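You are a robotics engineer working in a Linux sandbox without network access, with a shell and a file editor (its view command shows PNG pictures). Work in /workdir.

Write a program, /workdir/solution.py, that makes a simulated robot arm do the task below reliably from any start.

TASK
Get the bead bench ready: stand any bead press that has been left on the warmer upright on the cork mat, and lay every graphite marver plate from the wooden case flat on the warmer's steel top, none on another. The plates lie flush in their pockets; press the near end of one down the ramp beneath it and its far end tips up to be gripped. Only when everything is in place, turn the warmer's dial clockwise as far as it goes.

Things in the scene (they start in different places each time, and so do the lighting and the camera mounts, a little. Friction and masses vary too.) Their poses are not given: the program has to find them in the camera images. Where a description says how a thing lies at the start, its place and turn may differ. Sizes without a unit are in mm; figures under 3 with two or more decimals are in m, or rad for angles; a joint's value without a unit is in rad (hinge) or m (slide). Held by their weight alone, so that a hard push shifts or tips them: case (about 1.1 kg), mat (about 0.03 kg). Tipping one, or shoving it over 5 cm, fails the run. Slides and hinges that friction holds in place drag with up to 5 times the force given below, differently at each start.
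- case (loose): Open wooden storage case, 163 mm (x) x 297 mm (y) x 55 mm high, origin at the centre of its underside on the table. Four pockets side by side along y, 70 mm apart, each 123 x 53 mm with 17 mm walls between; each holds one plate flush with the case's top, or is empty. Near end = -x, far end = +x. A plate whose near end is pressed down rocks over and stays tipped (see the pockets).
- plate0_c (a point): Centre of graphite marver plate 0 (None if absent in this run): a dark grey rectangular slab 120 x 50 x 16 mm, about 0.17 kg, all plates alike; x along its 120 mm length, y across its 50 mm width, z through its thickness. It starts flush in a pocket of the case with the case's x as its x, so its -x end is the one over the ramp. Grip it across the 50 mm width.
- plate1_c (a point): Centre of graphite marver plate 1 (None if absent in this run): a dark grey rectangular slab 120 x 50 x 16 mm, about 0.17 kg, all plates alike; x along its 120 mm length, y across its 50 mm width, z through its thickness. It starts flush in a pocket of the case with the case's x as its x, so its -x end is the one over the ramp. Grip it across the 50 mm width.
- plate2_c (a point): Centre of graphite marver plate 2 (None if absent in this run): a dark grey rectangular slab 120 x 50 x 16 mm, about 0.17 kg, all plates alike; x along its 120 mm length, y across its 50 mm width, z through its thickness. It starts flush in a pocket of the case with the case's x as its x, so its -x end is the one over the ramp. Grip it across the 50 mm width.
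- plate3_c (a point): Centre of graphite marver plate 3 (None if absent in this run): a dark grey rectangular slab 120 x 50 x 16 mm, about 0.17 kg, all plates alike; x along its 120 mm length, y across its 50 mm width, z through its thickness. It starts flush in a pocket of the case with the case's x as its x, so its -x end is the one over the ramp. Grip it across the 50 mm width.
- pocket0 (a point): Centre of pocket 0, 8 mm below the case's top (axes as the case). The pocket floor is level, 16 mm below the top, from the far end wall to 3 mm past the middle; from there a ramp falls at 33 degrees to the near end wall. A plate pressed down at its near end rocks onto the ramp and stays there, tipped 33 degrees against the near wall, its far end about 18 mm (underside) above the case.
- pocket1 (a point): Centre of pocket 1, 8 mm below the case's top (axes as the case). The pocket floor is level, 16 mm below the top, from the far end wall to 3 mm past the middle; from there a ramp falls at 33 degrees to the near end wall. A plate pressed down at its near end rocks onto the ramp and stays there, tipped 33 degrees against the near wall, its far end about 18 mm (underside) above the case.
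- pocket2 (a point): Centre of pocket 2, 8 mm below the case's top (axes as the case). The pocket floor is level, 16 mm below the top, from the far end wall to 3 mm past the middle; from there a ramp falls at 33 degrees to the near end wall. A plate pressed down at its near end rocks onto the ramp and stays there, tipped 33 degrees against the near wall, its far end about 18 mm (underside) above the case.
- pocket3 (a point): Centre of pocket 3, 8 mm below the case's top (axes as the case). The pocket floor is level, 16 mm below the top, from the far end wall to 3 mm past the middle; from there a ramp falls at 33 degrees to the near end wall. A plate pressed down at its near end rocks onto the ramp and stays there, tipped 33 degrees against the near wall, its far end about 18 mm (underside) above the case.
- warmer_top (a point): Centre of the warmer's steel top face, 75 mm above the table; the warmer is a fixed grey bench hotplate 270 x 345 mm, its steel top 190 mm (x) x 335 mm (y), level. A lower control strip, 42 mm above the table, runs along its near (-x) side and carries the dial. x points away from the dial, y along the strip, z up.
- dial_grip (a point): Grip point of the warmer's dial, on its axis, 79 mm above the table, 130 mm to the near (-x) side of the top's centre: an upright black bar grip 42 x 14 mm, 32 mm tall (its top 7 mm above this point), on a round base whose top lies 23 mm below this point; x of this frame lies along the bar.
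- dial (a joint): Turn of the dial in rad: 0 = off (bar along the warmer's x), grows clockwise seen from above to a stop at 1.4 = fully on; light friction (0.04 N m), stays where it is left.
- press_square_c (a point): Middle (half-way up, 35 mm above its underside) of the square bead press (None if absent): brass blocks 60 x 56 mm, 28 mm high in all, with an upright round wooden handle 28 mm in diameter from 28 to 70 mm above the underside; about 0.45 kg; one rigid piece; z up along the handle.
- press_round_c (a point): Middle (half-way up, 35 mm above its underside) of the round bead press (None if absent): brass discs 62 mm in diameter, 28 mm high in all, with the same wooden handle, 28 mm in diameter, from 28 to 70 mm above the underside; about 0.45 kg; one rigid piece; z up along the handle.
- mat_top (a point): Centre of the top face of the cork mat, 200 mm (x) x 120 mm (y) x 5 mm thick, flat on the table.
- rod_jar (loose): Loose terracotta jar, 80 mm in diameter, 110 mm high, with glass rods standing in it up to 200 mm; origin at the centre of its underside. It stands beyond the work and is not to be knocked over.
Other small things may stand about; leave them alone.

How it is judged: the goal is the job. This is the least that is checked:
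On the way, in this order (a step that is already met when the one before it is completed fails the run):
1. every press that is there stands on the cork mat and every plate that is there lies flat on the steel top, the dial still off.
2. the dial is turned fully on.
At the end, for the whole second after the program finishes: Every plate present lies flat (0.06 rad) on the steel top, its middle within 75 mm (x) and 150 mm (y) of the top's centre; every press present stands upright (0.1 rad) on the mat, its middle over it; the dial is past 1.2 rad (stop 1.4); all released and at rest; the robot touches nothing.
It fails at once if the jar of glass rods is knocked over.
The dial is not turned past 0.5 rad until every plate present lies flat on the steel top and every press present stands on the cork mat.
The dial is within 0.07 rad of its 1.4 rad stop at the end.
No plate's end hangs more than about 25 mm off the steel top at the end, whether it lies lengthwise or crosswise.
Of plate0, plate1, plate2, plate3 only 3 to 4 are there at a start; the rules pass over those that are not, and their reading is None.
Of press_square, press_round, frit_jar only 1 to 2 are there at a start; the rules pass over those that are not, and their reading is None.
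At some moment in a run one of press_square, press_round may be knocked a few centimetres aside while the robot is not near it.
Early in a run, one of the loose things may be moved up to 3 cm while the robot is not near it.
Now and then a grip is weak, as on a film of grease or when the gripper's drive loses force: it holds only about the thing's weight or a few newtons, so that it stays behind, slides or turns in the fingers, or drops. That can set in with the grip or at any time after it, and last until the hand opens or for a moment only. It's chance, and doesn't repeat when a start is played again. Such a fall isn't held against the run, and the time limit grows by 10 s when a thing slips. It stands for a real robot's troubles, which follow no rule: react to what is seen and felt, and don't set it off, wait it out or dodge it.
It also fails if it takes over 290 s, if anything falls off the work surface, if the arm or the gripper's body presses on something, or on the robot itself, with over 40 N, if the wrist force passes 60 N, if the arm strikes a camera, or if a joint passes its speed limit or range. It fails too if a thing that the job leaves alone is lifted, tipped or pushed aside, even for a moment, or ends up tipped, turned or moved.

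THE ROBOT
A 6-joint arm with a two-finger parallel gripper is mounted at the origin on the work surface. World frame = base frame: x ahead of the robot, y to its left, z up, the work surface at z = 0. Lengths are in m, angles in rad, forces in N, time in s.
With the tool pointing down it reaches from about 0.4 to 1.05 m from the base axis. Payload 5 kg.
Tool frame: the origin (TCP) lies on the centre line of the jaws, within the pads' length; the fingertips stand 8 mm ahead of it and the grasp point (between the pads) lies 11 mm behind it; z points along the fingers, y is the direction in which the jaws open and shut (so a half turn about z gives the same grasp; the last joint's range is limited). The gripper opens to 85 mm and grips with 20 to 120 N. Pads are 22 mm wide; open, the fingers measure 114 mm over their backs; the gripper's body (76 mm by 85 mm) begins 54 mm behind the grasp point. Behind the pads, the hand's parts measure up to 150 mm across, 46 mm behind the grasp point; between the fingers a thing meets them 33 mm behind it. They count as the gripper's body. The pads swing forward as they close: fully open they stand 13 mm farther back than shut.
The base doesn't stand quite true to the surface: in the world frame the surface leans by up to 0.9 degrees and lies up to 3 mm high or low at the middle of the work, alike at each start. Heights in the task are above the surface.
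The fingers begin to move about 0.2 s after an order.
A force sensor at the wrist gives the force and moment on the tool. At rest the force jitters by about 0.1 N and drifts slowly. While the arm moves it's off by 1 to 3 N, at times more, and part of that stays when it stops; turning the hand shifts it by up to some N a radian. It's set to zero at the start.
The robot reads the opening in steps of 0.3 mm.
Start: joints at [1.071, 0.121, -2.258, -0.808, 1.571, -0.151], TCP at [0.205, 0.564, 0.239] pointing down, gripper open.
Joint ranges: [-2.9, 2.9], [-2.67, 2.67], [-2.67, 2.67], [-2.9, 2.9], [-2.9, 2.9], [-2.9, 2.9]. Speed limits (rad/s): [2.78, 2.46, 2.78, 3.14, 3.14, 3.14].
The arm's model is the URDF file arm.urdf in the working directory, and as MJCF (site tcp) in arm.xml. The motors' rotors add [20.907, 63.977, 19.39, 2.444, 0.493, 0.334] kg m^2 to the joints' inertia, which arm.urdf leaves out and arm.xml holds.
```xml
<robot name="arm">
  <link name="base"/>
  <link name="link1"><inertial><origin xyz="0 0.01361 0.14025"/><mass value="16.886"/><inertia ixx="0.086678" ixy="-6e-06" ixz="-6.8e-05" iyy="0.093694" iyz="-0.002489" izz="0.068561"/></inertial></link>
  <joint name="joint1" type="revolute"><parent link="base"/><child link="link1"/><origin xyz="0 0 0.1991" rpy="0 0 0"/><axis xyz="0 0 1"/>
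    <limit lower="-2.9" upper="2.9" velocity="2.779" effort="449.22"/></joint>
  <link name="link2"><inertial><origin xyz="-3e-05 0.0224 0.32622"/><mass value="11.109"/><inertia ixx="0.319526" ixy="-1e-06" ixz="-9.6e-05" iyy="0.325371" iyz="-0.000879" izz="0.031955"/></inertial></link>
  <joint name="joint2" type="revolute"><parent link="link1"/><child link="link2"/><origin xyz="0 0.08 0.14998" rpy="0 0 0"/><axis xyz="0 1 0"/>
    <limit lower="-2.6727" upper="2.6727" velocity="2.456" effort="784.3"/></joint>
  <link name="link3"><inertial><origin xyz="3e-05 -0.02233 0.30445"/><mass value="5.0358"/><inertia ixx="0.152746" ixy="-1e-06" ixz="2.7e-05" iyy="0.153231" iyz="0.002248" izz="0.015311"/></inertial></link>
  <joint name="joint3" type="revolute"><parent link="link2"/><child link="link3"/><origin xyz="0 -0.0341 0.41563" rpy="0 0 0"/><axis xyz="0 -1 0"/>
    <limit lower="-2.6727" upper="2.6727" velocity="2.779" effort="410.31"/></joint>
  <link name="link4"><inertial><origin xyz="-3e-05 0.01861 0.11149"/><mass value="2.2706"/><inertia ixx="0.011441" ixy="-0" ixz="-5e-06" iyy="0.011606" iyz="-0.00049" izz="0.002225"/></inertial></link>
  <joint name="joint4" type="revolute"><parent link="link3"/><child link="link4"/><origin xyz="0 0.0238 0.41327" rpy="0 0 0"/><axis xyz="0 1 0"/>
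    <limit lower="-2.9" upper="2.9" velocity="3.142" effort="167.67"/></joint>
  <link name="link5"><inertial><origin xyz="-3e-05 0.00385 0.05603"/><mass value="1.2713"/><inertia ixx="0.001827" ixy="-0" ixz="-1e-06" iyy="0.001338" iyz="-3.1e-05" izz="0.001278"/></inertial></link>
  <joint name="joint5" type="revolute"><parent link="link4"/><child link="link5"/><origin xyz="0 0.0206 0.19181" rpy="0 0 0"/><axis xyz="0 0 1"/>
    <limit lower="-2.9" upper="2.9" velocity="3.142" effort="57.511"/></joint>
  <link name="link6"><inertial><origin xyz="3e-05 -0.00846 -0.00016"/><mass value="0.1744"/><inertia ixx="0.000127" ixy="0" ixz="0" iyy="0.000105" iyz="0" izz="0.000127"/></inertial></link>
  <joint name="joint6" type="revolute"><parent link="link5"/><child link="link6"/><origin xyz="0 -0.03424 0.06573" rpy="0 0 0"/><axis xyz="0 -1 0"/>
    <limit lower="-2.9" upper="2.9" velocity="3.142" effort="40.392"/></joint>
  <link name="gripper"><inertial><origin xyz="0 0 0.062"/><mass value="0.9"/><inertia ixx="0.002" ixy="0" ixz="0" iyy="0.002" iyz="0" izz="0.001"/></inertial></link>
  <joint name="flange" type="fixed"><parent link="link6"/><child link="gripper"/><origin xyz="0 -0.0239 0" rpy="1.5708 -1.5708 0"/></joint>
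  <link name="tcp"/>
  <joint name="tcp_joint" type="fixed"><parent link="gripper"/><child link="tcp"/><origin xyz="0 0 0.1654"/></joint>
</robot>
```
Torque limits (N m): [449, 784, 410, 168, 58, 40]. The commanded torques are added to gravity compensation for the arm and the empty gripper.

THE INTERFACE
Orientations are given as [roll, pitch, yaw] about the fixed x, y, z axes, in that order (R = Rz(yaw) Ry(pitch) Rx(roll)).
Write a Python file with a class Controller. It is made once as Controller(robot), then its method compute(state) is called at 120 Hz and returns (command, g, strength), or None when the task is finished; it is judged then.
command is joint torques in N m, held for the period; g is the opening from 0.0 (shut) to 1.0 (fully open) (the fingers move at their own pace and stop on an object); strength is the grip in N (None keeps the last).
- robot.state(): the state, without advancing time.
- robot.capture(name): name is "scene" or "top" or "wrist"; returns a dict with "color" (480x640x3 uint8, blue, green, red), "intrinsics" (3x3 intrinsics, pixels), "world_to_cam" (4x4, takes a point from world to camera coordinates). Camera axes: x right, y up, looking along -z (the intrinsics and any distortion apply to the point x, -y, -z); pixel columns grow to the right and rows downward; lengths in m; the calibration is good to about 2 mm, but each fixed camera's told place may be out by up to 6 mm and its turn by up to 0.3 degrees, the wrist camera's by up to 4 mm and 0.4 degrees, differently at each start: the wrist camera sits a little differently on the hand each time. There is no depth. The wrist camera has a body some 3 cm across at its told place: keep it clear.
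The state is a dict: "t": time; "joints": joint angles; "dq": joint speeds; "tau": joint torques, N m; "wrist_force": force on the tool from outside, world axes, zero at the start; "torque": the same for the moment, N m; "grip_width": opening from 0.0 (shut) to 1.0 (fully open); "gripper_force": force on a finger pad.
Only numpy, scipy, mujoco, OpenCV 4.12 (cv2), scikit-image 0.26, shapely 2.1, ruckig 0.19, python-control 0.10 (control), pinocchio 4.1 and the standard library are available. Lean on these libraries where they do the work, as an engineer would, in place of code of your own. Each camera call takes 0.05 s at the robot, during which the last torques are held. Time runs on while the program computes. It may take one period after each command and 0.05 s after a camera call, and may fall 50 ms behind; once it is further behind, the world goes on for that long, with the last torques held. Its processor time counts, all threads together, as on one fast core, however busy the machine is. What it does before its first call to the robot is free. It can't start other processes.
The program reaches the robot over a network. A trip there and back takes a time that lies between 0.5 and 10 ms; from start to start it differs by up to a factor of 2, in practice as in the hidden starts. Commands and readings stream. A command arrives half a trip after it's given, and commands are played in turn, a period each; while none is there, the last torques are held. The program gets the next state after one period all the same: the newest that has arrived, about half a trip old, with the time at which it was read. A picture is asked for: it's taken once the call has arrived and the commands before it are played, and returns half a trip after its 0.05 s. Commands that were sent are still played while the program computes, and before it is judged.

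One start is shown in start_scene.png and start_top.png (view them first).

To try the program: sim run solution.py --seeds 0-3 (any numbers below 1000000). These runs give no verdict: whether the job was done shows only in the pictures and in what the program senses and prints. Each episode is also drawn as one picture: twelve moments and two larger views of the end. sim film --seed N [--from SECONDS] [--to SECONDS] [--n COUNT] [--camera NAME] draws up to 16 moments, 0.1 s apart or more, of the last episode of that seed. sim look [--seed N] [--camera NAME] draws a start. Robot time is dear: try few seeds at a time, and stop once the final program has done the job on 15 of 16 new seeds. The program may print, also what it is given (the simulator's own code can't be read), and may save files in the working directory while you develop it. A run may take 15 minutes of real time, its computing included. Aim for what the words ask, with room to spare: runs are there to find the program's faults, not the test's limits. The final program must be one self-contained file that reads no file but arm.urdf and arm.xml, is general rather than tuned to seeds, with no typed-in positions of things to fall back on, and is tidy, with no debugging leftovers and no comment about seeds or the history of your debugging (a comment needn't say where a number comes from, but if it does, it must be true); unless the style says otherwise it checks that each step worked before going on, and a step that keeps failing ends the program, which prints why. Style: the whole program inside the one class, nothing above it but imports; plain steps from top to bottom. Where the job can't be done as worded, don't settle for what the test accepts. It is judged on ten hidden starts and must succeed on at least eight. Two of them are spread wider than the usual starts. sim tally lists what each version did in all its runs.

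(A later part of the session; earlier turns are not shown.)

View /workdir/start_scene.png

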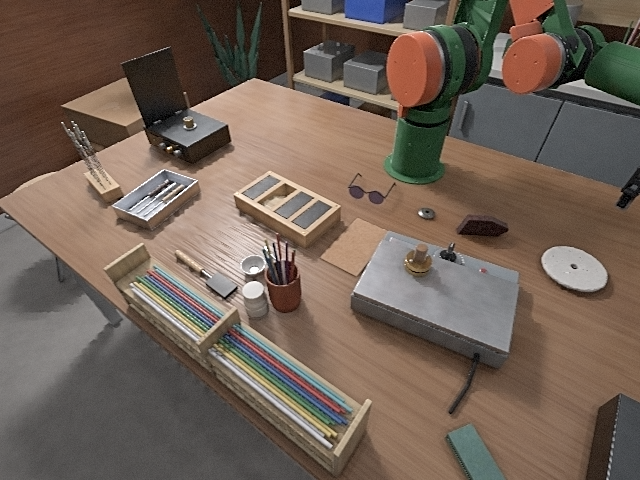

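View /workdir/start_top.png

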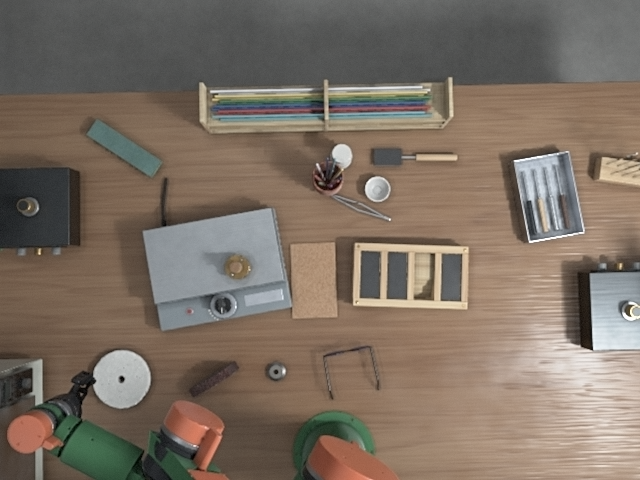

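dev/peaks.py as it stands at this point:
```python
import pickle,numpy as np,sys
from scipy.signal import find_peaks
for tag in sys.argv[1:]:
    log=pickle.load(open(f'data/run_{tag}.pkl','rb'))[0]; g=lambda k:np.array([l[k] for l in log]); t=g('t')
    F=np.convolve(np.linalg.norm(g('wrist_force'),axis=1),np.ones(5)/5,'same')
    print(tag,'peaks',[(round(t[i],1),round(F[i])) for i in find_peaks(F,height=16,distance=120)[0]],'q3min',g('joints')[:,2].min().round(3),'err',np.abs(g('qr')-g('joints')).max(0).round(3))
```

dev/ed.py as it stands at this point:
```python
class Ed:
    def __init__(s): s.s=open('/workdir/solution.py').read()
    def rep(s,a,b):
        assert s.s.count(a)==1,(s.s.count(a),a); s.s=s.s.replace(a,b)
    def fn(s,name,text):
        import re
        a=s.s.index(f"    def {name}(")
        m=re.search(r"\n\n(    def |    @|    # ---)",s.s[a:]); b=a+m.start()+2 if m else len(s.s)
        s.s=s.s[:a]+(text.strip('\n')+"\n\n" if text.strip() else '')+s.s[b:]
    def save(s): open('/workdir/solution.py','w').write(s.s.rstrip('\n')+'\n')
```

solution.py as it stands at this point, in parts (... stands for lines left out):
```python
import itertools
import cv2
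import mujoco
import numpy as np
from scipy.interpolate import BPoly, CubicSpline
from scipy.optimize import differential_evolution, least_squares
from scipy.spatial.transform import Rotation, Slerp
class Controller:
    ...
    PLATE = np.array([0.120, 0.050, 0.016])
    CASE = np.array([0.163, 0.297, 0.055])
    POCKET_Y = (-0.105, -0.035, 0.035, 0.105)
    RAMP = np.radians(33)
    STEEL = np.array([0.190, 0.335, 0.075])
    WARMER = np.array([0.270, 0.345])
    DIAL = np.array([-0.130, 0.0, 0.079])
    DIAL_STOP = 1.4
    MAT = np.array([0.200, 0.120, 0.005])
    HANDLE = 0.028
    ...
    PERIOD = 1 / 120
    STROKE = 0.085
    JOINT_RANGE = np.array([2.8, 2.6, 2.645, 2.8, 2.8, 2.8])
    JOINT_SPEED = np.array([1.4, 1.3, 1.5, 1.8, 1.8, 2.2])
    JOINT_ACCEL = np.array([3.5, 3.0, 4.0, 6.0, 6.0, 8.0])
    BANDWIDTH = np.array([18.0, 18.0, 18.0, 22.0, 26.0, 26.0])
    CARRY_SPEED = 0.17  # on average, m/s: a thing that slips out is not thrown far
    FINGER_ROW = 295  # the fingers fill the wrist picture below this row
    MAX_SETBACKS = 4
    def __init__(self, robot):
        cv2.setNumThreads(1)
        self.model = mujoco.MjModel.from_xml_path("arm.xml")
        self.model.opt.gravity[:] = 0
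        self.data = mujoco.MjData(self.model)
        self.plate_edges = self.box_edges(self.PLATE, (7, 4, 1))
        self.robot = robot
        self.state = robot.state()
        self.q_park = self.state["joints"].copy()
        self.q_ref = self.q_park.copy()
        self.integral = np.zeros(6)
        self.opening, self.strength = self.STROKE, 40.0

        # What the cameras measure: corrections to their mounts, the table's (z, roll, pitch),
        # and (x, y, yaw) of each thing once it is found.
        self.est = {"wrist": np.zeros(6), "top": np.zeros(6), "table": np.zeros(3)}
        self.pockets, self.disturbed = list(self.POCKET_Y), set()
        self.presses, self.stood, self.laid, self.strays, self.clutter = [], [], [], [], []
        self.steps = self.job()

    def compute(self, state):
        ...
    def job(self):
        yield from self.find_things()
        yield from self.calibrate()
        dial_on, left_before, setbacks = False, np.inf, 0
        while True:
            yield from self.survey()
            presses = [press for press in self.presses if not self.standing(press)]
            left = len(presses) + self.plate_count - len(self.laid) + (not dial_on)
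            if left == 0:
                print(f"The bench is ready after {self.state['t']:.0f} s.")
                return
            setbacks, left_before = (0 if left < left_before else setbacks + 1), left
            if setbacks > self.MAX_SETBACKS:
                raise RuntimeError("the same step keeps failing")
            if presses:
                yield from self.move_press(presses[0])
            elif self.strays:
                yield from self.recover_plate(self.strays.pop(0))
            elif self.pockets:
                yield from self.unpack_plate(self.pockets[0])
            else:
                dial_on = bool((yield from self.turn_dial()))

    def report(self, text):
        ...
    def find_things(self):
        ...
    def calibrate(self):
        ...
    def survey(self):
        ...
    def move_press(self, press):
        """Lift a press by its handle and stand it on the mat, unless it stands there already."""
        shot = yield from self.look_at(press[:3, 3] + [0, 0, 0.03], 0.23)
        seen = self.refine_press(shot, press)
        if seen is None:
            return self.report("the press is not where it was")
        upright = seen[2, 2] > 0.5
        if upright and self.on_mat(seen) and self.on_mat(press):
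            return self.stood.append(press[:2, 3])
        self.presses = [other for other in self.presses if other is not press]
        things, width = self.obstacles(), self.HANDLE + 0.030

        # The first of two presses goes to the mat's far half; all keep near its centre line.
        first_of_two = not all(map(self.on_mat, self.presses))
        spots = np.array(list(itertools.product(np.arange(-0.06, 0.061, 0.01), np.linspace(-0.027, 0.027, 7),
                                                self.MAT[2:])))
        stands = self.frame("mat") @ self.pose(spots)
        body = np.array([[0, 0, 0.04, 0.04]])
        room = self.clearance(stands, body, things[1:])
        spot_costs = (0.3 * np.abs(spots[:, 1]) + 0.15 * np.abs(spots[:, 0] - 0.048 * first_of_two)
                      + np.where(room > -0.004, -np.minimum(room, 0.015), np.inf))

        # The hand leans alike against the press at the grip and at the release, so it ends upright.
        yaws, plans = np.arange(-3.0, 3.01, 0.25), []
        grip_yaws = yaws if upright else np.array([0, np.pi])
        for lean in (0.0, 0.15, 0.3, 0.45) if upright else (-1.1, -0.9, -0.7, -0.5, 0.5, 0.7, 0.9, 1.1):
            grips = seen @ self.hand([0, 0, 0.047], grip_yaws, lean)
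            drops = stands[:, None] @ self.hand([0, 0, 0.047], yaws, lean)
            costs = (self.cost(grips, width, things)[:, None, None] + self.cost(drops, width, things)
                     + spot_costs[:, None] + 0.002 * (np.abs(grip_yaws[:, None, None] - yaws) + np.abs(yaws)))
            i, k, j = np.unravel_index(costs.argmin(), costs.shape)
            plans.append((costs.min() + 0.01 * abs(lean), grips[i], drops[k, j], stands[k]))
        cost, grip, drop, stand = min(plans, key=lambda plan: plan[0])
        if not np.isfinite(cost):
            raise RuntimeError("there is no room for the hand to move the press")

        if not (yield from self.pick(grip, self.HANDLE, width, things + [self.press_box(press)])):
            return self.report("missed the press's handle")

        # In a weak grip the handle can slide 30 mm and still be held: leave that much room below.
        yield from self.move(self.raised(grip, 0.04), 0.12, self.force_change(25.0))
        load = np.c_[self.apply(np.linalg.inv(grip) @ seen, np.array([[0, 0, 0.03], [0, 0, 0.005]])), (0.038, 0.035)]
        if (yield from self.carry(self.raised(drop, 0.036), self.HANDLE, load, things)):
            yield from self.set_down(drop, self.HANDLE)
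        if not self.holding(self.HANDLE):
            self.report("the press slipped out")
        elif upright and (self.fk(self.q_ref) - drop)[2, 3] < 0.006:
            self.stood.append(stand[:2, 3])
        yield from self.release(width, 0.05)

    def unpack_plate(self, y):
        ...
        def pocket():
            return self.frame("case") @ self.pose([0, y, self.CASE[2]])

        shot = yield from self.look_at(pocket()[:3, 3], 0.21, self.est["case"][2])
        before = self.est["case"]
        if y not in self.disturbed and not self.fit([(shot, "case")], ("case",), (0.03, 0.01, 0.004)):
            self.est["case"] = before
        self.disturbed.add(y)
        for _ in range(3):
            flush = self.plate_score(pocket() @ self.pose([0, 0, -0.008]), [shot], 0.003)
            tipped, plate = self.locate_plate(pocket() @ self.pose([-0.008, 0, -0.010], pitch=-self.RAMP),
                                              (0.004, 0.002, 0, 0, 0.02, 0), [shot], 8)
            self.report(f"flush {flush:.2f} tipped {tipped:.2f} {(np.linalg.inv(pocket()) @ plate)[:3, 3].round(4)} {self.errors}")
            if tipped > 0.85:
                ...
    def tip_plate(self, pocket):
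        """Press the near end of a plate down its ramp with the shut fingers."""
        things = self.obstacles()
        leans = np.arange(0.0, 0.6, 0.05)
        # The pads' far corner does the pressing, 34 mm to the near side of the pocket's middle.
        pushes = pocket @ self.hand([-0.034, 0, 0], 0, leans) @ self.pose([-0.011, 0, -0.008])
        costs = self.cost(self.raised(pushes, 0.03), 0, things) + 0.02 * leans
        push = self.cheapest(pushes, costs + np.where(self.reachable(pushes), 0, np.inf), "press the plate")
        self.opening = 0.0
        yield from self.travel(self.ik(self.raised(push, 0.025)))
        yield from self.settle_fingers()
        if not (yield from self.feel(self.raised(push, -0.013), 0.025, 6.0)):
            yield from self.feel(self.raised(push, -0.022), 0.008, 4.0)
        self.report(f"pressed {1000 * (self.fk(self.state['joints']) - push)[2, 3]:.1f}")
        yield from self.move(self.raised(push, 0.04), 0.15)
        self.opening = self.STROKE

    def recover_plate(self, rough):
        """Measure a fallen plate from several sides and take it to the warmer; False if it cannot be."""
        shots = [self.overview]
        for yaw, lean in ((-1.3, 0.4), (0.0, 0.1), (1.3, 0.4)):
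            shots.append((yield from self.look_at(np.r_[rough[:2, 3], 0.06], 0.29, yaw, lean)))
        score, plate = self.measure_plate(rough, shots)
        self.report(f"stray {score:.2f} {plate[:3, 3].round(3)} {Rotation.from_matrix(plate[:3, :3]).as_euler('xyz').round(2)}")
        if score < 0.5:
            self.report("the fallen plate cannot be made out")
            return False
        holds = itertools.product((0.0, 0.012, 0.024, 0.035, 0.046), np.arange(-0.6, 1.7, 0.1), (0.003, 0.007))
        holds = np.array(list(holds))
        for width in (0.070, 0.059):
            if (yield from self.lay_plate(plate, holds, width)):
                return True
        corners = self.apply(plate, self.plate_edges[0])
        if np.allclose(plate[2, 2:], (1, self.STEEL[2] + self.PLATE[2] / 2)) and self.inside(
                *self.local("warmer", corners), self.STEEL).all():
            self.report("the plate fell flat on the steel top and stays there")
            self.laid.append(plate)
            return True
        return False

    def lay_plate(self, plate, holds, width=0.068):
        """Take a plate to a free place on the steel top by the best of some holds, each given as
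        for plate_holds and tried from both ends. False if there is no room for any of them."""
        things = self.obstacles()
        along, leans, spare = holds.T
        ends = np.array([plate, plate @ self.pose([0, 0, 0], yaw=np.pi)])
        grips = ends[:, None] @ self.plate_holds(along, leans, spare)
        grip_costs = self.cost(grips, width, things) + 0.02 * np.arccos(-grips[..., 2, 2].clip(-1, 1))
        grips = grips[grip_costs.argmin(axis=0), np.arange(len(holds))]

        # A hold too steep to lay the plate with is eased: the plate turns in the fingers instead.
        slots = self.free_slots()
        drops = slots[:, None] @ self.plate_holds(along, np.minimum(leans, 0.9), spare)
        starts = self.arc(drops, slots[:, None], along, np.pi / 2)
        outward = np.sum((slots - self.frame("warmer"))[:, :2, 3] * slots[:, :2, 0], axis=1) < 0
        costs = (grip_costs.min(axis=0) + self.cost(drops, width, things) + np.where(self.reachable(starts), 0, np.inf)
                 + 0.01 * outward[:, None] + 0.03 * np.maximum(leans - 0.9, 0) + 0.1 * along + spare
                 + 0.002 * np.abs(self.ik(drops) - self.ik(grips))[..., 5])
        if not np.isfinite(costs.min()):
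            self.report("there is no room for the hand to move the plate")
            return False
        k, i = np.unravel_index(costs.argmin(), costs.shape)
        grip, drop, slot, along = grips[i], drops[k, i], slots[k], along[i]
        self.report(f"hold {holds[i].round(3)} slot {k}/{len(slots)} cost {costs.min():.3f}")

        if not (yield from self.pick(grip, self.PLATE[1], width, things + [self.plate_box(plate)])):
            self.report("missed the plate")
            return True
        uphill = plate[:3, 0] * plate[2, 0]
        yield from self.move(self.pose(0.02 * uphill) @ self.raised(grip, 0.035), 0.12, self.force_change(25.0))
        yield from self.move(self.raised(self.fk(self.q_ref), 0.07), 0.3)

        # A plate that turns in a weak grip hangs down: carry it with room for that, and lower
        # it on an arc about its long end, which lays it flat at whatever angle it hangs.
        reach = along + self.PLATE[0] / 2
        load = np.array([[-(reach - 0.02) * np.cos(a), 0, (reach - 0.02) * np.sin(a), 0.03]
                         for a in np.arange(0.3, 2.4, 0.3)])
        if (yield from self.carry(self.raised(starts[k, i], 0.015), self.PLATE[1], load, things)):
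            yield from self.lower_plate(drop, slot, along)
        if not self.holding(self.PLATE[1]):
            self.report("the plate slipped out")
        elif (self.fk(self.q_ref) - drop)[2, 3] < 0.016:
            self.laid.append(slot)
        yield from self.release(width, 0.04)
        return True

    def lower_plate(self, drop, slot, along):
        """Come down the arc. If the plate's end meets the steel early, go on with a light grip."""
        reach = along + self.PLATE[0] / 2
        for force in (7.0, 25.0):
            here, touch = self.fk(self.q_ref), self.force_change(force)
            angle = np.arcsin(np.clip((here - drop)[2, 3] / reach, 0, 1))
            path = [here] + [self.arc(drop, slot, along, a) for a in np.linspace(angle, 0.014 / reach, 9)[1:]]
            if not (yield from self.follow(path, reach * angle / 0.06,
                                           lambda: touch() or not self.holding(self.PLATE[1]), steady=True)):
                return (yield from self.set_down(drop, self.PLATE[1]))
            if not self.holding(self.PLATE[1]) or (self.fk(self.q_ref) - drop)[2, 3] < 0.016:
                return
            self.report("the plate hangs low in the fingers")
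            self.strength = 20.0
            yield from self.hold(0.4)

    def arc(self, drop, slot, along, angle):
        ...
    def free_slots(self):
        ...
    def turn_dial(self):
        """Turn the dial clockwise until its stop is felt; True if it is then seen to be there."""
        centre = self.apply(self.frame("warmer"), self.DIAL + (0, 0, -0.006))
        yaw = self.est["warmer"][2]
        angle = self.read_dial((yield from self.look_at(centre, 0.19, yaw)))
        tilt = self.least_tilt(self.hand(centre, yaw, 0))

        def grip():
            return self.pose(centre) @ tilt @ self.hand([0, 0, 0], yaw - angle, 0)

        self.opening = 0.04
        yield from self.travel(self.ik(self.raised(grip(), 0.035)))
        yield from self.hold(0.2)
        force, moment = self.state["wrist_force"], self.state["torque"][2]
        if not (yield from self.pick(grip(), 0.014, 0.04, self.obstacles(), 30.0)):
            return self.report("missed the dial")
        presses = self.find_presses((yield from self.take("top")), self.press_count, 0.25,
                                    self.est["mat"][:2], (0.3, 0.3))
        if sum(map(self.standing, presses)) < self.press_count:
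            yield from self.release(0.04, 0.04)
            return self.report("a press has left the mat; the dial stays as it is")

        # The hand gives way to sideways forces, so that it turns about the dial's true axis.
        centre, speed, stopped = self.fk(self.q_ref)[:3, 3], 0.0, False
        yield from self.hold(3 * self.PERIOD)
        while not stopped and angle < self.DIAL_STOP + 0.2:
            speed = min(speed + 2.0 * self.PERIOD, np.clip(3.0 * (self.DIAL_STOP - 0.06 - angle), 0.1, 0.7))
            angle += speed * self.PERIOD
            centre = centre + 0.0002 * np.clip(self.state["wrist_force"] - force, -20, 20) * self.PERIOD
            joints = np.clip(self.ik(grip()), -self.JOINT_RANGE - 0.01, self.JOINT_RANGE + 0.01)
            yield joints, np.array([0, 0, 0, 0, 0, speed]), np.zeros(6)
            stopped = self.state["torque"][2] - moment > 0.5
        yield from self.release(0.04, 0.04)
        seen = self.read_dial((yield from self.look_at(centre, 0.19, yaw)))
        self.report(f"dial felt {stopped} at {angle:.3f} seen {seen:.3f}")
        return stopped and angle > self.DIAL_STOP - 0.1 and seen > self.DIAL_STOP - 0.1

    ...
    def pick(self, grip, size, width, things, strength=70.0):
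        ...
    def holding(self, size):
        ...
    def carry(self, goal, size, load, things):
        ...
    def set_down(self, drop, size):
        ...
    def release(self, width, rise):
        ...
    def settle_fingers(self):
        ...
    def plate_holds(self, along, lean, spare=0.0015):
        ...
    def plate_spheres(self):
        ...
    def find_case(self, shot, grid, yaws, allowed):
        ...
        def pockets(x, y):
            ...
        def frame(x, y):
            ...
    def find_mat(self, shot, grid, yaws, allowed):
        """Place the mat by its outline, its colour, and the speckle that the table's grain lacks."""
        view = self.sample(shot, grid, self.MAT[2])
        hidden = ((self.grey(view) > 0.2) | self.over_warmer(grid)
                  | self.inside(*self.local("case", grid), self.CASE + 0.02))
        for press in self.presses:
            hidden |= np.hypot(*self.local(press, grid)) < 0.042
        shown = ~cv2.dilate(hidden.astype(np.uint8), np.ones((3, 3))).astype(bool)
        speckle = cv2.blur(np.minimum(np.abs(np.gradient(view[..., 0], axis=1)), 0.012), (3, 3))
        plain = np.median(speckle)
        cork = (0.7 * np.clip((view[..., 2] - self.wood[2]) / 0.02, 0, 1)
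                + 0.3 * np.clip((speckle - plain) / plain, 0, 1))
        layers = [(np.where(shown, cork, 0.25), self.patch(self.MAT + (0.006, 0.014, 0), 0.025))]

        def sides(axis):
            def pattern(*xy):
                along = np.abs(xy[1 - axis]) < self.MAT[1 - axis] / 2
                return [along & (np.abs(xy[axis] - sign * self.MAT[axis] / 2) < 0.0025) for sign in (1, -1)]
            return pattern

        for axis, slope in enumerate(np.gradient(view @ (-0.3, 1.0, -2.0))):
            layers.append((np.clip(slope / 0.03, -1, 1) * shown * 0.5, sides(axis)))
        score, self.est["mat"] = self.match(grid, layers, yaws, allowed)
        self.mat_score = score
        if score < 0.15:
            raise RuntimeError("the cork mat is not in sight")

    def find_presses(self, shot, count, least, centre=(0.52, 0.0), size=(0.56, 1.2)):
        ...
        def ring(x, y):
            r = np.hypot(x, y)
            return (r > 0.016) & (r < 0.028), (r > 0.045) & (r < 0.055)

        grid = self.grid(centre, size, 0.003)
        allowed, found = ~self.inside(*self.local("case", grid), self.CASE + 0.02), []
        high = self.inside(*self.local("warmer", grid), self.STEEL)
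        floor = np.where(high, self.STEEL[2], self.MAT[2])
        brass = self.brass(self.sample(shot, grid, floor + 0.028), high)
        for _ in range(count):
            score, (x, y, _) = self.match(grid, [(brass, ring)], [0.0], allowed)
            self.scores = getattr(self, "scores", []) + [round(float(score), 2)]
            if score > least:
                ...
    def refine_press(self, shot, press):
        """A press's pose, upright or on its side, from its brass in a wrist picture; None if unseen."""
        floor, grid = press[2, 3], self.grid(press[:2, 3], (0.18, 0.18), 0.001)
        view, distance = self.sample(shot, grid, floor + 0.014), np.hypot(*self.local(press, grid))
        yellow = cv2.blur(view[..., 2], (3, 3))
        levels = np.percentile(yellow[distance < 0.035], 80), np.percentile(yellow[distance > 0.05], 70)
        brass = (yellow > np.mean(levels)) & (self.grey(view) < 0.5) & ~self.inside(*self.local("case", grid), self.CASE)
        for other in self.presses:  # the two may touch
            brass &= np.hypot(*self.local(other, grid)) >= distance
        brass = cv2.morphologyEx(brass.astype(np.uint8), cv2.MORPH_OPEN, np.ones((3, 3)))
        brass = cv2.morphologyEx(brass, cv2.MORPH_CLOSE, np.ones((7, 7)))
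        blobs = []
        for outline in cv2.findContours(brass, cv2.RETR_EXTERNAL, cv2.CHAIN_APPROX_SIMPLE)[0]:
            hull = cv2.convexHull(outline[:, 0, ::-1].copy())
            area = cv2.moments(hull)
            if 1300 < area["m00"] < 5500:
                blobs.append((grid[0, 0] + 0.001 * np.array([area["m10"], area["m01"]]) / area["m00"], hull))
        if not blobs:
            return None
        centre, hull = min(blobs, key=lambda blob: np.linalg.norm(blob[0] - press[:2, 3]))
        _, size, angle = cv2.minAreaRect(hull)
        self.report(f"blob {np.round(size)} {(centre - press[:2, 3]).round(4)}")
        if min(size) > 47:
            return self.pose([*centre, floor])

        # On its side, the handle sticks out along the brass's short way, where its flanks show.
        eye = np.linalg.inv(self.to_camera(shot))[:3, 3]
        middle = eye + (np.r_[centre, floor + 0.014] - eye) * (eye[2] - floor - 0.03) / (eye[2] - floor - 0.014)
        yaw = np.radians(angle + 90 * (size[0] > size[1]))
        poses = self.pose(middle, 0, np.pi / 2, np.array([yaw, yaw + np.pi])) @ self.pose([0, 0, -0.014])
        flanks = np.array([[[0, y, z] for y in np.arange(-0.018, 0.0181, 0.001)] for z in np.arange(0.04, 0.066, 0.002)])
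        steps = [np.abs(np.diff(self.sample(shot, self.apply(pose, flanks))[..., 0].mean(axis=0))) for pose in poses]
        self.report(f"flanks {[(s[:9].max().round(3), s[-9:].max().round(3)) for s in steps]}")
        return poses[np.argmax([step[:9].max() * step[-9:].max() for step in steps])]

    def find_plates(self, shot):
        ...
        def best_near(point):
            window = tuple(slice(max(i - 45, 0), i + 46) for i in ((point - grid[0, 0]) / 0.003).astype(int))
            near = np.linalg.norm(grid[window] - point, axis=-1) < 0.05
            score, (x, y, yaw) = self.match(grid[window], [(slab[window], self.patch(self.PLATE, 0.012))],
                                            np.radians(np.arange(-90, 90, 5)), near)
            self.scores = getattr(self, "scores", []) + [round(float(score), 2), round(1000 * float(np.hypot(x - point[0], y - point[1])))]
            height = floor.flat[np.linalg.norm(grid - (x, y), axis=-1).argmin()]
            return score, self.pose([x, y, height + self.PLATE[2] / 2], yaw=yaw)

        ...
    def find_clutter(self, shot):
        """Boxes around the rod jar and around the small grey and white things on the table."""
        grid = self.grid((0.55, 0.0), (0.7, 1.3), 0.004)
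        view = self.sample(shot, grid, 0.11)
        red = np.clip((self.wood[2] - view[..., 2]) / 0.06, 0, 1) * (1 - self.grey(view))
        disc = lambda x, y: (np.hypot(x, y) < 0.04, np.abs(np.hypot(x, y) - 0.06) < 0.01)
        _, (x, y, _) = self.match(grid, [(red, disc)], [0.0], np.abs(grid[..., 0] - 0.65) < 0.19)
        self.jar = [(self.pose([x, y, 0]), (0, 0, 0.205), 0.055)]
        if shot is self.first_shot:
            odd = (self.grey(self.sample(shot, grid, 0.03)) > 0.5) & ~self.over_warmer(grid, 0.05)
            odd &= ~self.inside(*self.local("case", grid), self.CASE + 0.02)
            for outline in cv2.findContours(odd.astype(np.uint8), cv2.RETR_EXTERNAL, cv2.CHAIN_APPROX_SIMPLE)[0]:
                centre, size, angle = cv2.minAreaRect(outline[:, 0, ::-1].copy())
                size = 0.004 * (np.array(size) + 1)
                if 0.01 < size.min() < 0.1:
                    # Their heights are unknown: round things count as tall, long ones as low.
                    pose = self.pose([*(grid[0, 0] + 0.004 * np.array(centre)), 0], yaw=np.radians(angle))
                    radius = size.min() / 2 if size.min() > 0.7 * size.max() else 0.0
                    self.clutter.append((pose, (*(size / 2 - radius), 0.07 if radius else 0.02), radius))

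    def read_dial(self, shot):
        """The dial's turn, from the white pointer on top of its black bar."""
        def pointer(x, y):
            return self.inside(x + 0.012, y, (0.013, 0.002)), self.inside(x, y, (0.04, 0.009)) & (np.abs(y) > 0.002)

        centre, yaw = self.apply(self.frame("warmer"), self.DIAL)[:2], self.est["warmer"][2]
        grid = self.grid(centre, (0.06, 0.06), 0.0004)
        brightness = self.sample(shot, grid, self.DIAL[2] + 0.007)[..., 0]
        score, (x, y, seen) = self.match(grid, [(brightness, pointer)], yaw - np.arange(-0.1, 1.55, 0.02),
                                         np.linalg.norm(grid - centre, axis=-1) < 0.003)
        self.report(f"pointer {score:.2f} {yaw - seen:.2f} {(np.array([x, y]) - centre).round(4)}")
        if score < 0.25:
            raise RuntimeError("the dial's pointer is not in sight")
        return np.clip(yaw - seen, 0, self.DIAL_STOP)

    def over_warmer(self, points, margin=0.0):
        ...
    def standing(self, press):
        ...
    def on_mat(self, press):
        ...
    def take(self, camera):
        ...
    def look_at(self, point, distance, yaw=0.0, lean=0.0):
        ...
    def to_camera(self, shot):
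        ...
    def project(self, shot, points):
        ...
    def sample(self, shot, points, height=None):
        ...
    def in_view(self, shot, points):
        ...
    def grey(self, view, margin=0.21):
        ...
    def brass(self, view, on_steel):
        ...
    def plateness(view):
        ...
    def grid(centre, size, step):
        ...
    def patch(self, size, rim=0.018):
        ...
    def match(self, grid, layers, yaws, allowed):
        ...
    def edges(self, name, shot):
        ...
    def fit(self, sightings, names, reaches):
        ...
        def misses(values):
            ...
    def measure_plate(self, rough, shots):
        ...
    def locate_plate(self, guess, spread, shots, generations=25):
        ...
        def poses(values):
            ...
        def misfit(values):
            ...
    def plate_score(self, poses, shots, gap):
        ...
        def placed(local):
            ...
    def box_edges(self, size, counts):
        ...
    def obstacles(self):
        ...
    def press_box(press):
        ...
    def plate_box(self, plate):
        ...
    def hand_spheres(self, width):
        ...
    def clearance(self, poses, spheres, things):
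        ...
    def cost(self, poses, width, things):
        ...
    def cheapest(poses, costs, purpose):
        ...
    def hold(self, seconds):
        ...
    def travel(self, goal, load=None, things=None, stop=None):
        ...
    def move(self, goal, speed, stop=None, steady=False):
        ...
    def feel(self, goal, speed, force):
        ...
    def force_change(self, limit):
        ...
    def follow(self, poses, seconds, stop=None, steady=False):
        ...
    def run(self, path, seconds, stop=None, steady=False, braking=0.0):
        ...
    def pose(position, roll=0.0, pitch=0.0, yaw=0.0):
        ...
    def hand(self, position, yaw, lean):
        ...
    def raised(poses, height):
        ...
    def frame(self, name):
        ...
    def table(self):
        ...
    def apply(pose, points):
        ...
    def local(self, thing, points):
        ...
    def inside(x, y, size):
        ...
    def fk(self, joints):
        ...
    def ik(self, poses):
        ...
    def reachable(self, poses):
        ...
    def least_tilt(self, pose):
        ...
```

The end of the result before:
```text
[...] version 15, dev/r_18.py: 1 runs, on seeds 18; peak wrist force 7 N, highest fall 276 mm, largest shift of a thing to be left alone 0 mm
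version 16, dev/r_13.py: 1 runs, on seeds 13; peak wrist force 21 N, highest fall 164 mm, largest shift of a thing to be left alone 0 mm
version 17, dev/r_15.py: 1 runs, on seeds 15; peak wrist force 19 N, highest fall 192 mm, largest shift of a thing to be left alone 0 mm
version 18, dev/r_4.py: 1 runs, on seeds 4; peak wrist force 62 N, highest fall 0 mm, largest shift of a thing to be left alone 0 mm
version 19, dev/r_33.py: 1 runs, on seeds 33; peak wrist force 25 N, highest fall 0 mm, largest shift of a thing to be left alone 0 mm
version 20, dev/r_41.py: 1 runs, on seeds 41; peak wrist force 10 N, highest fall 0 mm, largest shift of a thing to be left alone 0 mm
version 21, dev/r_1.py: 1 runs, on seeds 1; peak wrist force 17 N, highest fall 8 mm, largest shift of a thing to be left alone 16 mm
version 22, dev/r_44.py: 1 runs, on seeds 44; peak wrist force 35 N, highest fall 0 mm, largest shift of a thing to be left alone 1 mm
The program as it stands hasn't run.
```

```bash
cd /workdir && sed -n 755,805p solution.py; cat data/out_44.txt data/out_4.txt data/out_1.txt; cat dev/drop.py dev/off.py
```

```text

    def fit(self, sightings, names, reaches):
        """Adjust the named estimates until model edges meet the pictures; True if they do."""
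        spread = {"wrist": [0.002] * 3 + [0.004] * 3, "top": [0.004] * 3 + [0.003] * 3,
                  "table": [0.005, 0.01, 0.01], "case": [0.1, 0.1, 1.0], "warmer": [0.1, 0.1, 1.0]}
        scale = np.concatenate([spread[name] for name in names])
        prior = np.concatenate([self.est[name] for name in names])
        cuts = np.cumsum([len(spread[name]) for name in names])[:-1]

        def misses(values):
            self.est.update(zip(names, np.split(prior + values * scale, cuts)))
            return [((self.project(shot, self.apply(self.frame(name), points)) - pixels) * across).sum(axis=1)
                    for shot, name, points, pixels, across in marks]

        values = np.zeros(len(prior))
        for reach in reaches:
            marks, steps = [], np.arange(-reach, reach, 0.00025)
            for shot, name in sightings:
                points, normals, colours = self.edges(name, shot)
                if len(points) < 10:
                    return False
                lines = self.apply(self.frame(name), points[:, None] + steps[:, None] * normals[:, None])
                profile = (self.sample(shot, lines) * colours[:, None]).sum(axis=-1)
                peak = cv2.GaussianBlur(np.gradient(profile, axis=1), (13, 1), 2).argmax(axis=1)
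                pixels = self.project(shot, lines[np.arange(len(peak)), peak])
                along = self.project(shot, lines[np.arange(len(peak)), peak]
                                     + 0.001 * np.cross((0, 0, 1), normals) @ self.frame(name)[:3, :3].T) - pixels
                across = along[:, ::-1] * (1, -1) / np.linalg.norm(along, axis=1, keepdims=True)
                marks.append((shot, name, points, pixels, across))
            values = least_squares(lambda v: np.concatenate([*misses(v), 3 * v]), values,
                                   loss="soft_l1", max_nfev=20).x
            errors = misses(values)
        self.errors = [round(float(np.median(np.abs(e))), 2) for e in errors]
        return all(np.median(np.abs(error)) < 2.0 for error in errors)

    def measure_plate(self, rough, shots):
        """Score and pose of a fallen plate. One that is nearly flat on a surface is taken to be so."""
        guess = self.raised(rough, 0.06 - rough[2, 3])
        score, plate = max((self.locate_plate(guess, (0.04, 0.04, 0.055, 0.8, pitch, 0.6), shots, 60)
                            for pitch in (0.4, 1.3)), key=lambda fit: fit[0])
        middle, height = plate[:2, 3], self.PLATE[2] / 2
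        for name, size in (("mat", self.MAT), ("case", self.CASE), ("warmer", self.STEEL)):
            if self.inside(*self.local(name, middle), size):
                height = size[2] + self.PLATE[2] / 2
        if -0.005 < plate[2, 3] - height < 0.009 and abs(plate[2, 0]) < 0.12 and abs(plate[2, 1]) < 0.3:
            return score, self.pose([*middle, height], yaw=np.arctan2(plate[1, 0], plate[0, 0]))
        return score, self.raised(plate, -0.002)

    def locate_plate(self, guess, spread, shots, generations=25):
        """Score and pose of the best fit within spread (x, y, z, roll, pitch, yaw) of a guess."""
        spread = np.array(spread)
seed 44: ran (176.3 s, 4.11 s of it while the program computed)
  peaks (forces smoothed over 0.04 s; joint_speed as a share of its limit): {'wrist_N': 34.62, 'joint_speed': 0.7}
  printed:
    0.2 s: 4 plates and 2 presses
    9.6 s: calib [0.18, 0.34, 0.37, 0.4, 0.48] {'wrist': [-1.7, -0.2, 3.4, -5.7, 0.1, -0.8], 'table': [3.2, -1.7, 6.3]}
    13.7 s: survey pockets [-0.105, -0.035, 0.035, 0.105] scores [0.91, 0.91] presses [[33.0, -112.0], [57.0, -201.0]] laid 0 strays []
    17.4 s: blob [63. 63.] [-0.0003 -0.0003]
    25.5 s: set down 0.2
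    29.4 s: survey pockets [-0.105, -0.035, 0.035, 0.105] scores [0.95, 0.91] presses [[49.0, 18.0], [57.0, -201.0]] laid 0 strays []
    33.4 s: blob [63. 59.] [-0.0012 -0.0015]
    41.7 s: set down 0.1
    45.9 s: survey pockets [-0.105, -0.035, 0.035, 0.105] scores [0.94, 0.91] presses [[-61.0, 8.0], [53.0, 87.0]] laid 0 strays []
    48.8 s: blob [63. 62.] [ 0.0001 -0.0023]
    55.8 s: set down 5.0
    59.7 s: survey pockets [-0.105, -0.035, 0.035, 0.105] scores [0.95, 0.94] presses [[49.0, 24.0], [-61.0, 8.0]] laid 0 strays []
    62.1 s: flush 1.00 tipped 0.55 [-0.0101 -0.0001 -0.0113] [0.48]
    65.3 s: pressed -16.4
    67.0 s: flush 0.94 tipped 1.00 [-0.0084 -0.0011 -0.0103] [0.48]
    67.0 s: hold [0.032 0.576 0.002] slot 0/8 cost -0.183
    78.3 s: set down -0.2
    83.0 s: survey pockets [-0.035, 0.035, 0.105] scores [0.95, 0.94, 0.68, 2] presses [[49.0, 24.0], [-61.0, 8.0]] laid 1 strays []
    85.3 s: flush 1.00 tipped 0.54 [-0.0072 -0.0002 -0.0095] [0.47]
    88.5 s: pressed -16.6
    90.1 s: flush 0.93 tipped 1.00 [-0.0087  0.0017 -0.0104] [0.47]
    90.1 s: hold [0.032 0.576 0.002] slot 1/6 cost -0.177
    102.7 s: set down 0.1
    106.5 s: survey pockets [0.035, 0.105] scores [0.95, 0.94, 0.68, 2, 0.69, 4] presses [[49.0, 24.0], [-61.0, 8.0]] laid 2 strays []
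    108.7 s: flush 1.00 tipped 0.55 [-0.007   0.     -0.0094] [0.49]
    111.8 s: pressed -16.8
    113.4 s: flush 0.90 tipped 1.00 [-0.008   0.0018 -0.01  ] [0.49]
    113.4 s: hold [0.032 0.576 0.002] slot 0/4 cost -0.169
    125.7 s: set down 2.2
    130.7 s: survey pockets [0.105] scores [0.95, 0.94, 0.68, 2, 0.69, 4, 0.68, 1] presses [[49.0, 24.0], [-61.0, 8.0]] laid 3 strays []
    132.9 s: flush 1.00 tipped 0.56 [-0.0048 -0.     -0.0079] [0.85]
    136.0 s: pressed -16.7
    137.6 s: flush 0.91 tipped 1.00 [-0.0087  0.0014 -0.0104] [0.85]
    137.6 s: hold [0.032 0.526 0.002] slot 1/2 cost -0.163
    150.9 s: set down 2.3
    155.0 s: survey pockets [] scores [0.95, 0.94, 0.68, 2, 0.69, 4, 0.68, 1, 0.68, 2] presses [[49.0, 24.0], [-61.0, 8.0]] laid 4 strays []
    159.7 s: pointer 1.03 0.00 [0.     0.0016]
    170.2 s: pointer 0.97 1.42 [-0.0008  0.0008]
    170.2 s: dial felt True at 1.404 seen 1.400
    174.7 s: survey pockets [] scores [0.95, 0.94, 0.68, 2, 0.69, 4, 0.68, 1, 0.68, 2] presses [[49.0, 24.0], [-61.0, 8.0]] laid 4 strays []
    The bench is ready after 175 s.
seed 44 drawn, picture: /workdir/pics/film_66_44.png
1 run
seed 4: stopped at 21.93 s: the force at the wrist passed 60 N (21.93 s, 1.53 s of it while the program computed)
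  peaks (forces smoothed over 0.04 s; joint_speed as a share of its limit): {'wrist_N': 61.88, 'joint_speed': 0.7}
  printed:
    0.2 s: 4 plates and 1 presses
    11.7 s: calib [0.25, 0.62, 0.54, 0.65, 0.72] {'wrist': [0.3, 1.4, -1.5, -0.9, -0.2, 4.0], 'table': [2.7, -4.3, 7.0]}
    13.9 s: survey pockets [-0.105, -0.035, 0.035, 0.105] scores [0.94] presses [[-66.0, 367.0]] laid 0 strays []
    15.8 s: blob [63. 59.] [-0.0017  0.0001]
seed 4 drawn, picture: /workdir/pics/film_67_4.png
1 run
seed 1: ran (70.88 s, 2.27 s of it while the program computed)
  peaks (forces smoothed over 0.04 s; joint_speed as a share of its limit): {'wrist_N': 17.05, 'joint_speed': 0.7}
  printed:
    0.2 s: 3 plates and 1 presses
    11.9 s: calib [0.29, 0.39, 0.67, 0.42, 0.25] {'wrist': [-2.1, -0.9, 0.5, -2.0, 1.8, 0.5], 'table': [6.4, -2.6, 12.0]}
    14.1 s: survey pockets [-0.105, -0.035, 0.105] scores [0.93] presses [[-7.0, 225.0]] laid 0 strays []
    16.2 s: blob [63. 63.] [-0.0026 -0.0018]
    21.8 s: FORCED topple
    32.4 s: the press slipped out
    36.8 s: survey pockets [-0.105, -0.035, 0.105] scores [0.56] presses [[-39.0, 17.0]] laid 0 strays []
    39.8 s: blob [57. 38.] [-0.0066 -0.0036]
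    39.8 s: flanks [(np.float32(0.01), np.float32(0.012)), (np.float32(0.127), np.float32(0.194))]
    50.5 s: set down -5.1
    55.0 s: survey pockets [-0.105, -0.035, 0.105] scores [0.87] presses [[-31.0, -40.0]] laid 0 strays []
    58.3 s: blob [58. 64.] [-0.0011 -0.0009]
    65.5 s: set down 0.5
    69.4 s: survey pockets [-0.105, -0.035, 0.105] scores [0.81] presses [[4.0, 0.0]] laid 0 strays []
    Stopped at 69 s: test over
seed 1 drawn, picture: /workdir/pics/film_69_1.png
1 run


_Logged = Controller
class Controller(_Logged):
    """Dev only: lets go of things on purpose to exercise the recovery."""
    MAX_SETBACKS = 3
    rng = np.random.default_rng(SEEDNUM + int(os.environ.get('DS', 0)))
    when = None; skip = False; armed = True
    def compute(self, state):
        r = super().compute(state)
        if r is None: return r
        t, w = state['t'], state['grip_width'] * .085
        if self.opening > w + .004: self.armed = True; self.when = None
        if self.armed and self.opening < w and self.strength == 70 and state['gripper_force'] > 40 and w > .04:
            self.armed = False
            if not self.skip:
                plate = w > .04
                self.when = t + (self.rng.uniform(2.2, 4.8) if plate else self.rng.uniform(0.8, 2.6))
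                self.kind = self.rng.choice(['drop', 'drop', 'turn']) if plate else 'drop'
                self.w = w; self.report(f"FORCED {self.kind} at {self.when:.1f}")
            self.skip = not self.skip
        if self.when and self.when < t < self.when + (0.35 if self.kind == 'drop' else 0.075):
            return r[0], (self.w + (0.006 if self.kind == 'drop' else 0.0022)) / .085, r[2]
        return r
    toppled = False
    def set_down(self, drop, size):
        if size < .04 and not self.toppled:
            self.toppled = True; self.report('FORCED topple')
            T = self.hand(drop[:3, 3] + [0.01, 0, 0.0], self.rng.uniform(-.5, .5), 1.25)
            yield from self.move(self.raised(T, .04), .05); yield from self.move(T, .03, self.force_change(5))
            self.opening = .06; yield from self.hold(1); self.opening = .017; yield from self.move(self.raised(T, .06), .1)
            return
        yield from super().set_down(drop, size)
import sys,pickle,time,numpy as np,cv2
sys.path.insert(0,'.')
from solution import Controller
np.set_printoptions(precision=3,suppress=True,linewidth=200)
class R:
    def __init__(s,d): s.d=d
    def state(s): return s.d['st']
    def capture(s,n): return s.d[n]
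def start(s):
    c=Controller(R(pickle.load(open(f'data/p{s}.pkl','rb')))); c.report=lambda t:None
    for _ in c.find_things(): pass
    return c
if __name__=='__main__':
  T=[]
  for s in range(int(sys.argv[1]),int(sys.argv[1])+24):
    t=time.time(); c=start(s); sh=c.first_shot
    print(s,round(time.time()-t,2),c.est['warmer'],c.est['case'],c.est['mat'],round(c.mat_score,2),len(c.pockets),c.scores[:2],len(c.jar))
    im=sh['color'].copy()
    for P,(a,b,h),r in c.obstacles()[1:]+[(c.frame('mat'),(.1,.06,.005),0)]:
        pts=c.apply(P,np.array([[i*(a+r),k*(b+r),h/(2 if r else 1)] for i,k in((1,1),(1,-1),(-1,-1),(-1,1))]))
        cv2.polylines(im,[c.project(sh,pts).round().astype(np.int32)],True,(0,255,0))
    T.append(im[130:370,110:540])
  cv2.imwrite('m.png',np.vstack([np.hstack(T[i:i+4]) for i in range(0,24,4)]))
```

```bash
cd /workdir && cp solution.py dev/solution_pre_clean.py && python dev/peaks.py 44 33 41; cat > dev/e_clean.py <<'EOF'
import sys; sys.path.insert(0,'dev')
from ed import Ed
e=Ed()
e.rep('''        self.pockets, self.disturbed = list(self.POCKET_Y), set()
        self.presses, self.stood, self.laid, self.strays, self.clutter = [], [], [], [], []
''','''        self.camera = None  # the wrist camera's pose on the hand
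        self.wood = None  # the table's colour
        self.first_shot = self.backdrop = self.overview = None  # from the top: first, before any plate moved, last
        self.plate_count = self.press_count = 0
        self.pockets, self.disturbed = list(self.POCKET_Y), set()  # those that are full, those already touched
        self.presses, self.stood = [], []  # their poses, and the spots where one is known to be upright
        self.laid, self.strays = [], []  # poses of plates in place, and of plates that have fallen
        self.jar, self.clutter = [], []
''')
e.rep("dial_on = bool((yield from self.turn_dial()))","dial_on = yield from self.turn_dial()")
e.rep('''            return self.report("the press is not where it was")
''','''            self.report("the press is not where it was")
            return
''')
e.rep('''            return self.stood.append(press[:2, 3])
''','''            self.stood.append(press[:2, 3])
            return
''')
e.rep('''            return self.report("missed the press's handle")
''','''            self.report("missed the press's handle")
            return
''')
e.rep('''            self.stood.append(stand[:2, 3])
''','''            self.report("stood a press on the mat")
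            self.stood.append(stand[:2, 3])
''')
e.rep('''            self.report(f"flush {flush:.2f} tipped {tipped:.2f} {(np.linalg.inv(pocket()) @ plate)[:3, 3].round(4)} {self.errors}")
''','')
e.rep('''        self.report(f"pressed {1000 * (self.fk(self.state['joints']) - push)[2, 3]:.1f}")
''','')
e.rep('''        self.report(f"stray {score:.2f} {plate[:3, 3].round(3)} {Rotation.from_matrix(plate[:3, :3]).as_euler('xyz').round(2)}")
''','')
e.rep('''        self.report(f"hold {holds[i].round(3)} slot {k}/{len(slots)} cost {costs.min():.3f}")
''','')
e.rep('''            self.laid.append(slot)
''','''            self.report("laid a plate on the steel top")
            self.laid.append(slot)
''')
e.rep('''                return (yield from self.set_down(drop, self.PLATE[1]))
''','''                yield from self.set_down(drop, self.PLATE[1])
                return
''')
e.rep('''            return self.report("missed the dial")
''','''            self.report("missed the dial")
            return False
''')
e.rep('''            return self.report("a press has left the mat; the dial stays as it is")
''','''            self.report("a press has left the mat; the dial stays as it is")
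            return False
''')
e.rep('''        self.report(f"dial felt {stopped} at {angle:.3f} seen {seen:.3f}")
        return stopped and angle > self.DIAL_STOP - 0.1 and seen > self.DIAL_STOP - 0.1
''','''        self.report(f"turned the dial to {min(angle, seen):.2f} rad, " + ("against" if stopped else "short of")
                    + " its stop")
        return bool(stopped and min(angle, seen) > self.DIAL_STOP - 0.1)
''')
e.fn('set_down','''
    def set_down(self, drop, size):
        """Lower the load until it is felt to stand, or leaves the fingers."""
        for height, speed, force in ((0.007, 0.011, 5.0), (-0.008, 0.006, 3.0)):
            yield from self.hold(0.1)
            touch = self.force_change(force)
            if (yield from self.move(self.raised(drop, height), speed,
                                     lambda: touch() or not self.holding(size), steady=True)):
                return
''')
e.rep('''        self.mat_score = score
''','')
e.rep('''            self.scores = getattr(self, "scores", []) + [round(float(score), 2)]
''','')
e.rep('''            self.scores = getattr(self, "scores", []) + [round(float(score), 2), round(1000 * float(np.hypot(x - point[0], y - point[1])))]
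''','')
e.rep('''        self.report(f"blob {np.round(size)} {(centre - press[:2, 3]).round(4)}")
''','')
e.rep('''        self.report(f"flanks {[(s[:9].max().round(3), s[-9:].max().round(3)) for s in steps]}")
''','')
e.rep('''        self.report(f"pointer {score:.2f} {yaw - seen:.2f} {(np.array([x, y]) - centre).round(4)}")
''','')
e.rep("score, (x, y, seen) = self.match(grid, [(brightness","score, (_, _, seen) = self.match(grid, [(brightness")
e.rep('''            errors = misses(values)
        self.errors = [round(float(np.median(np.abs(e))), 2) for e in errors]
        return all(np.median(np.abs(error)) < 2.0 for error in errors)
''','''            errors = misses(values)
        return all(np.median(np.abs(error)) < 2.0 for error in errors)
''')
e.rep('''small grey and white things on the table."""
        grid''','''small grey and white things on the table."""
        def disc(x, y):
            return np.hypot(x, y) < 0.04, np.abs(np.hypot(x, y) - 0.06) < 0.01

        grid''')
e.rep('''        disc = lambda x, y: (np.hypot(x, y) < 0.04, np.abs(np.hypot(x, y) - 0.06) < 0.01)
''','')
e.rep('''        brass = (yellow > np.mean(levels)) & (self.grey(view) < 0.5) & ~self.inside(*self.local("case", grid), self.CASE)
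''','''        brass = (yellow > np.mean(levels)) & (self.grey(view) < 0.5)
        brass &= ~self.inside(*self.local("case", grid), self.CASE)
''')
e.rep('''        flanks = np.array([[[0, y, z] for y in np.arange(-0.018, 0.0181, 0.001)] for z in np.arange(0.04, 0.066, 0.002)])
''','''        flanks = np.array([[[0, y, z] for y in np.linspace(-0.018, 0.018, 37)] for z in np.linspace(0.04, 0.064, 13)])
''')
e.rep('''        holds = itertools.product((0.0, 0.012, 0.024, 0.035, 0.046), np.arange(-0.6, 1.7, 0.1), (0.003, 0.007))
        holds = np.array(list(holds))
''','''        holds = np.array(list(itertools.product(
            (0.0, 0.012, 0.024, 0.035, 0.046), np.arange(-0.6, 1.7, 0.1), (0.003, 0.007))))
''')
e.rep('''        shots = [self.overview]
''','''        self.report("recovering a fallen plate")
        shots = [self.overview]
''')
e.save()
EOF
python dev/e_clean.py && awk 'length>120{print FILENAME": "FNR": "length}' solution.py; python -m pyflakes solution.py 2>&1 | head; sed -i "s/,round(c.mat_score,2)//; s/,c.scores\[:2\]//" dev/off.py; (time python dev/dry.py 0) 2>&1 | tail -8
```

```text
44 peaks [(np.float64(21.3), 19), (np.float64(37.1), 18), (np.float64(52.5), 24), (np.float64(78.3), 16), (np.float64(163.6), 35)] q3min -2.62 err [0.002 0.005 0.002 0.008 0.004 0.007]
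33 peaks [(np.float64(21.3), 18), (np.float64(38.2), 16), (np.float64(44.4), 33)] q3min -2.638 err [0.001 0.004 0.002 0.006 0.004 0.004]
41 peaks [(np.float64(19.0), 16)] q3min -2.639 err [0.001 0.002 0.003 0.003 0.004 0.005]
0 jar dial 0.012 body lay 0.008 [1.07 0.87 2.65 2.01 1.98 2.12] jump tip 0.001 
21 jar tip 0.014 body lay 0.008 [1.07 0.75 2.63 1.71 2.02 1.94] jump lay 0.0 
bad 0

real	1m23.663s
user	1m23.875s
sys	0m0.203s
```

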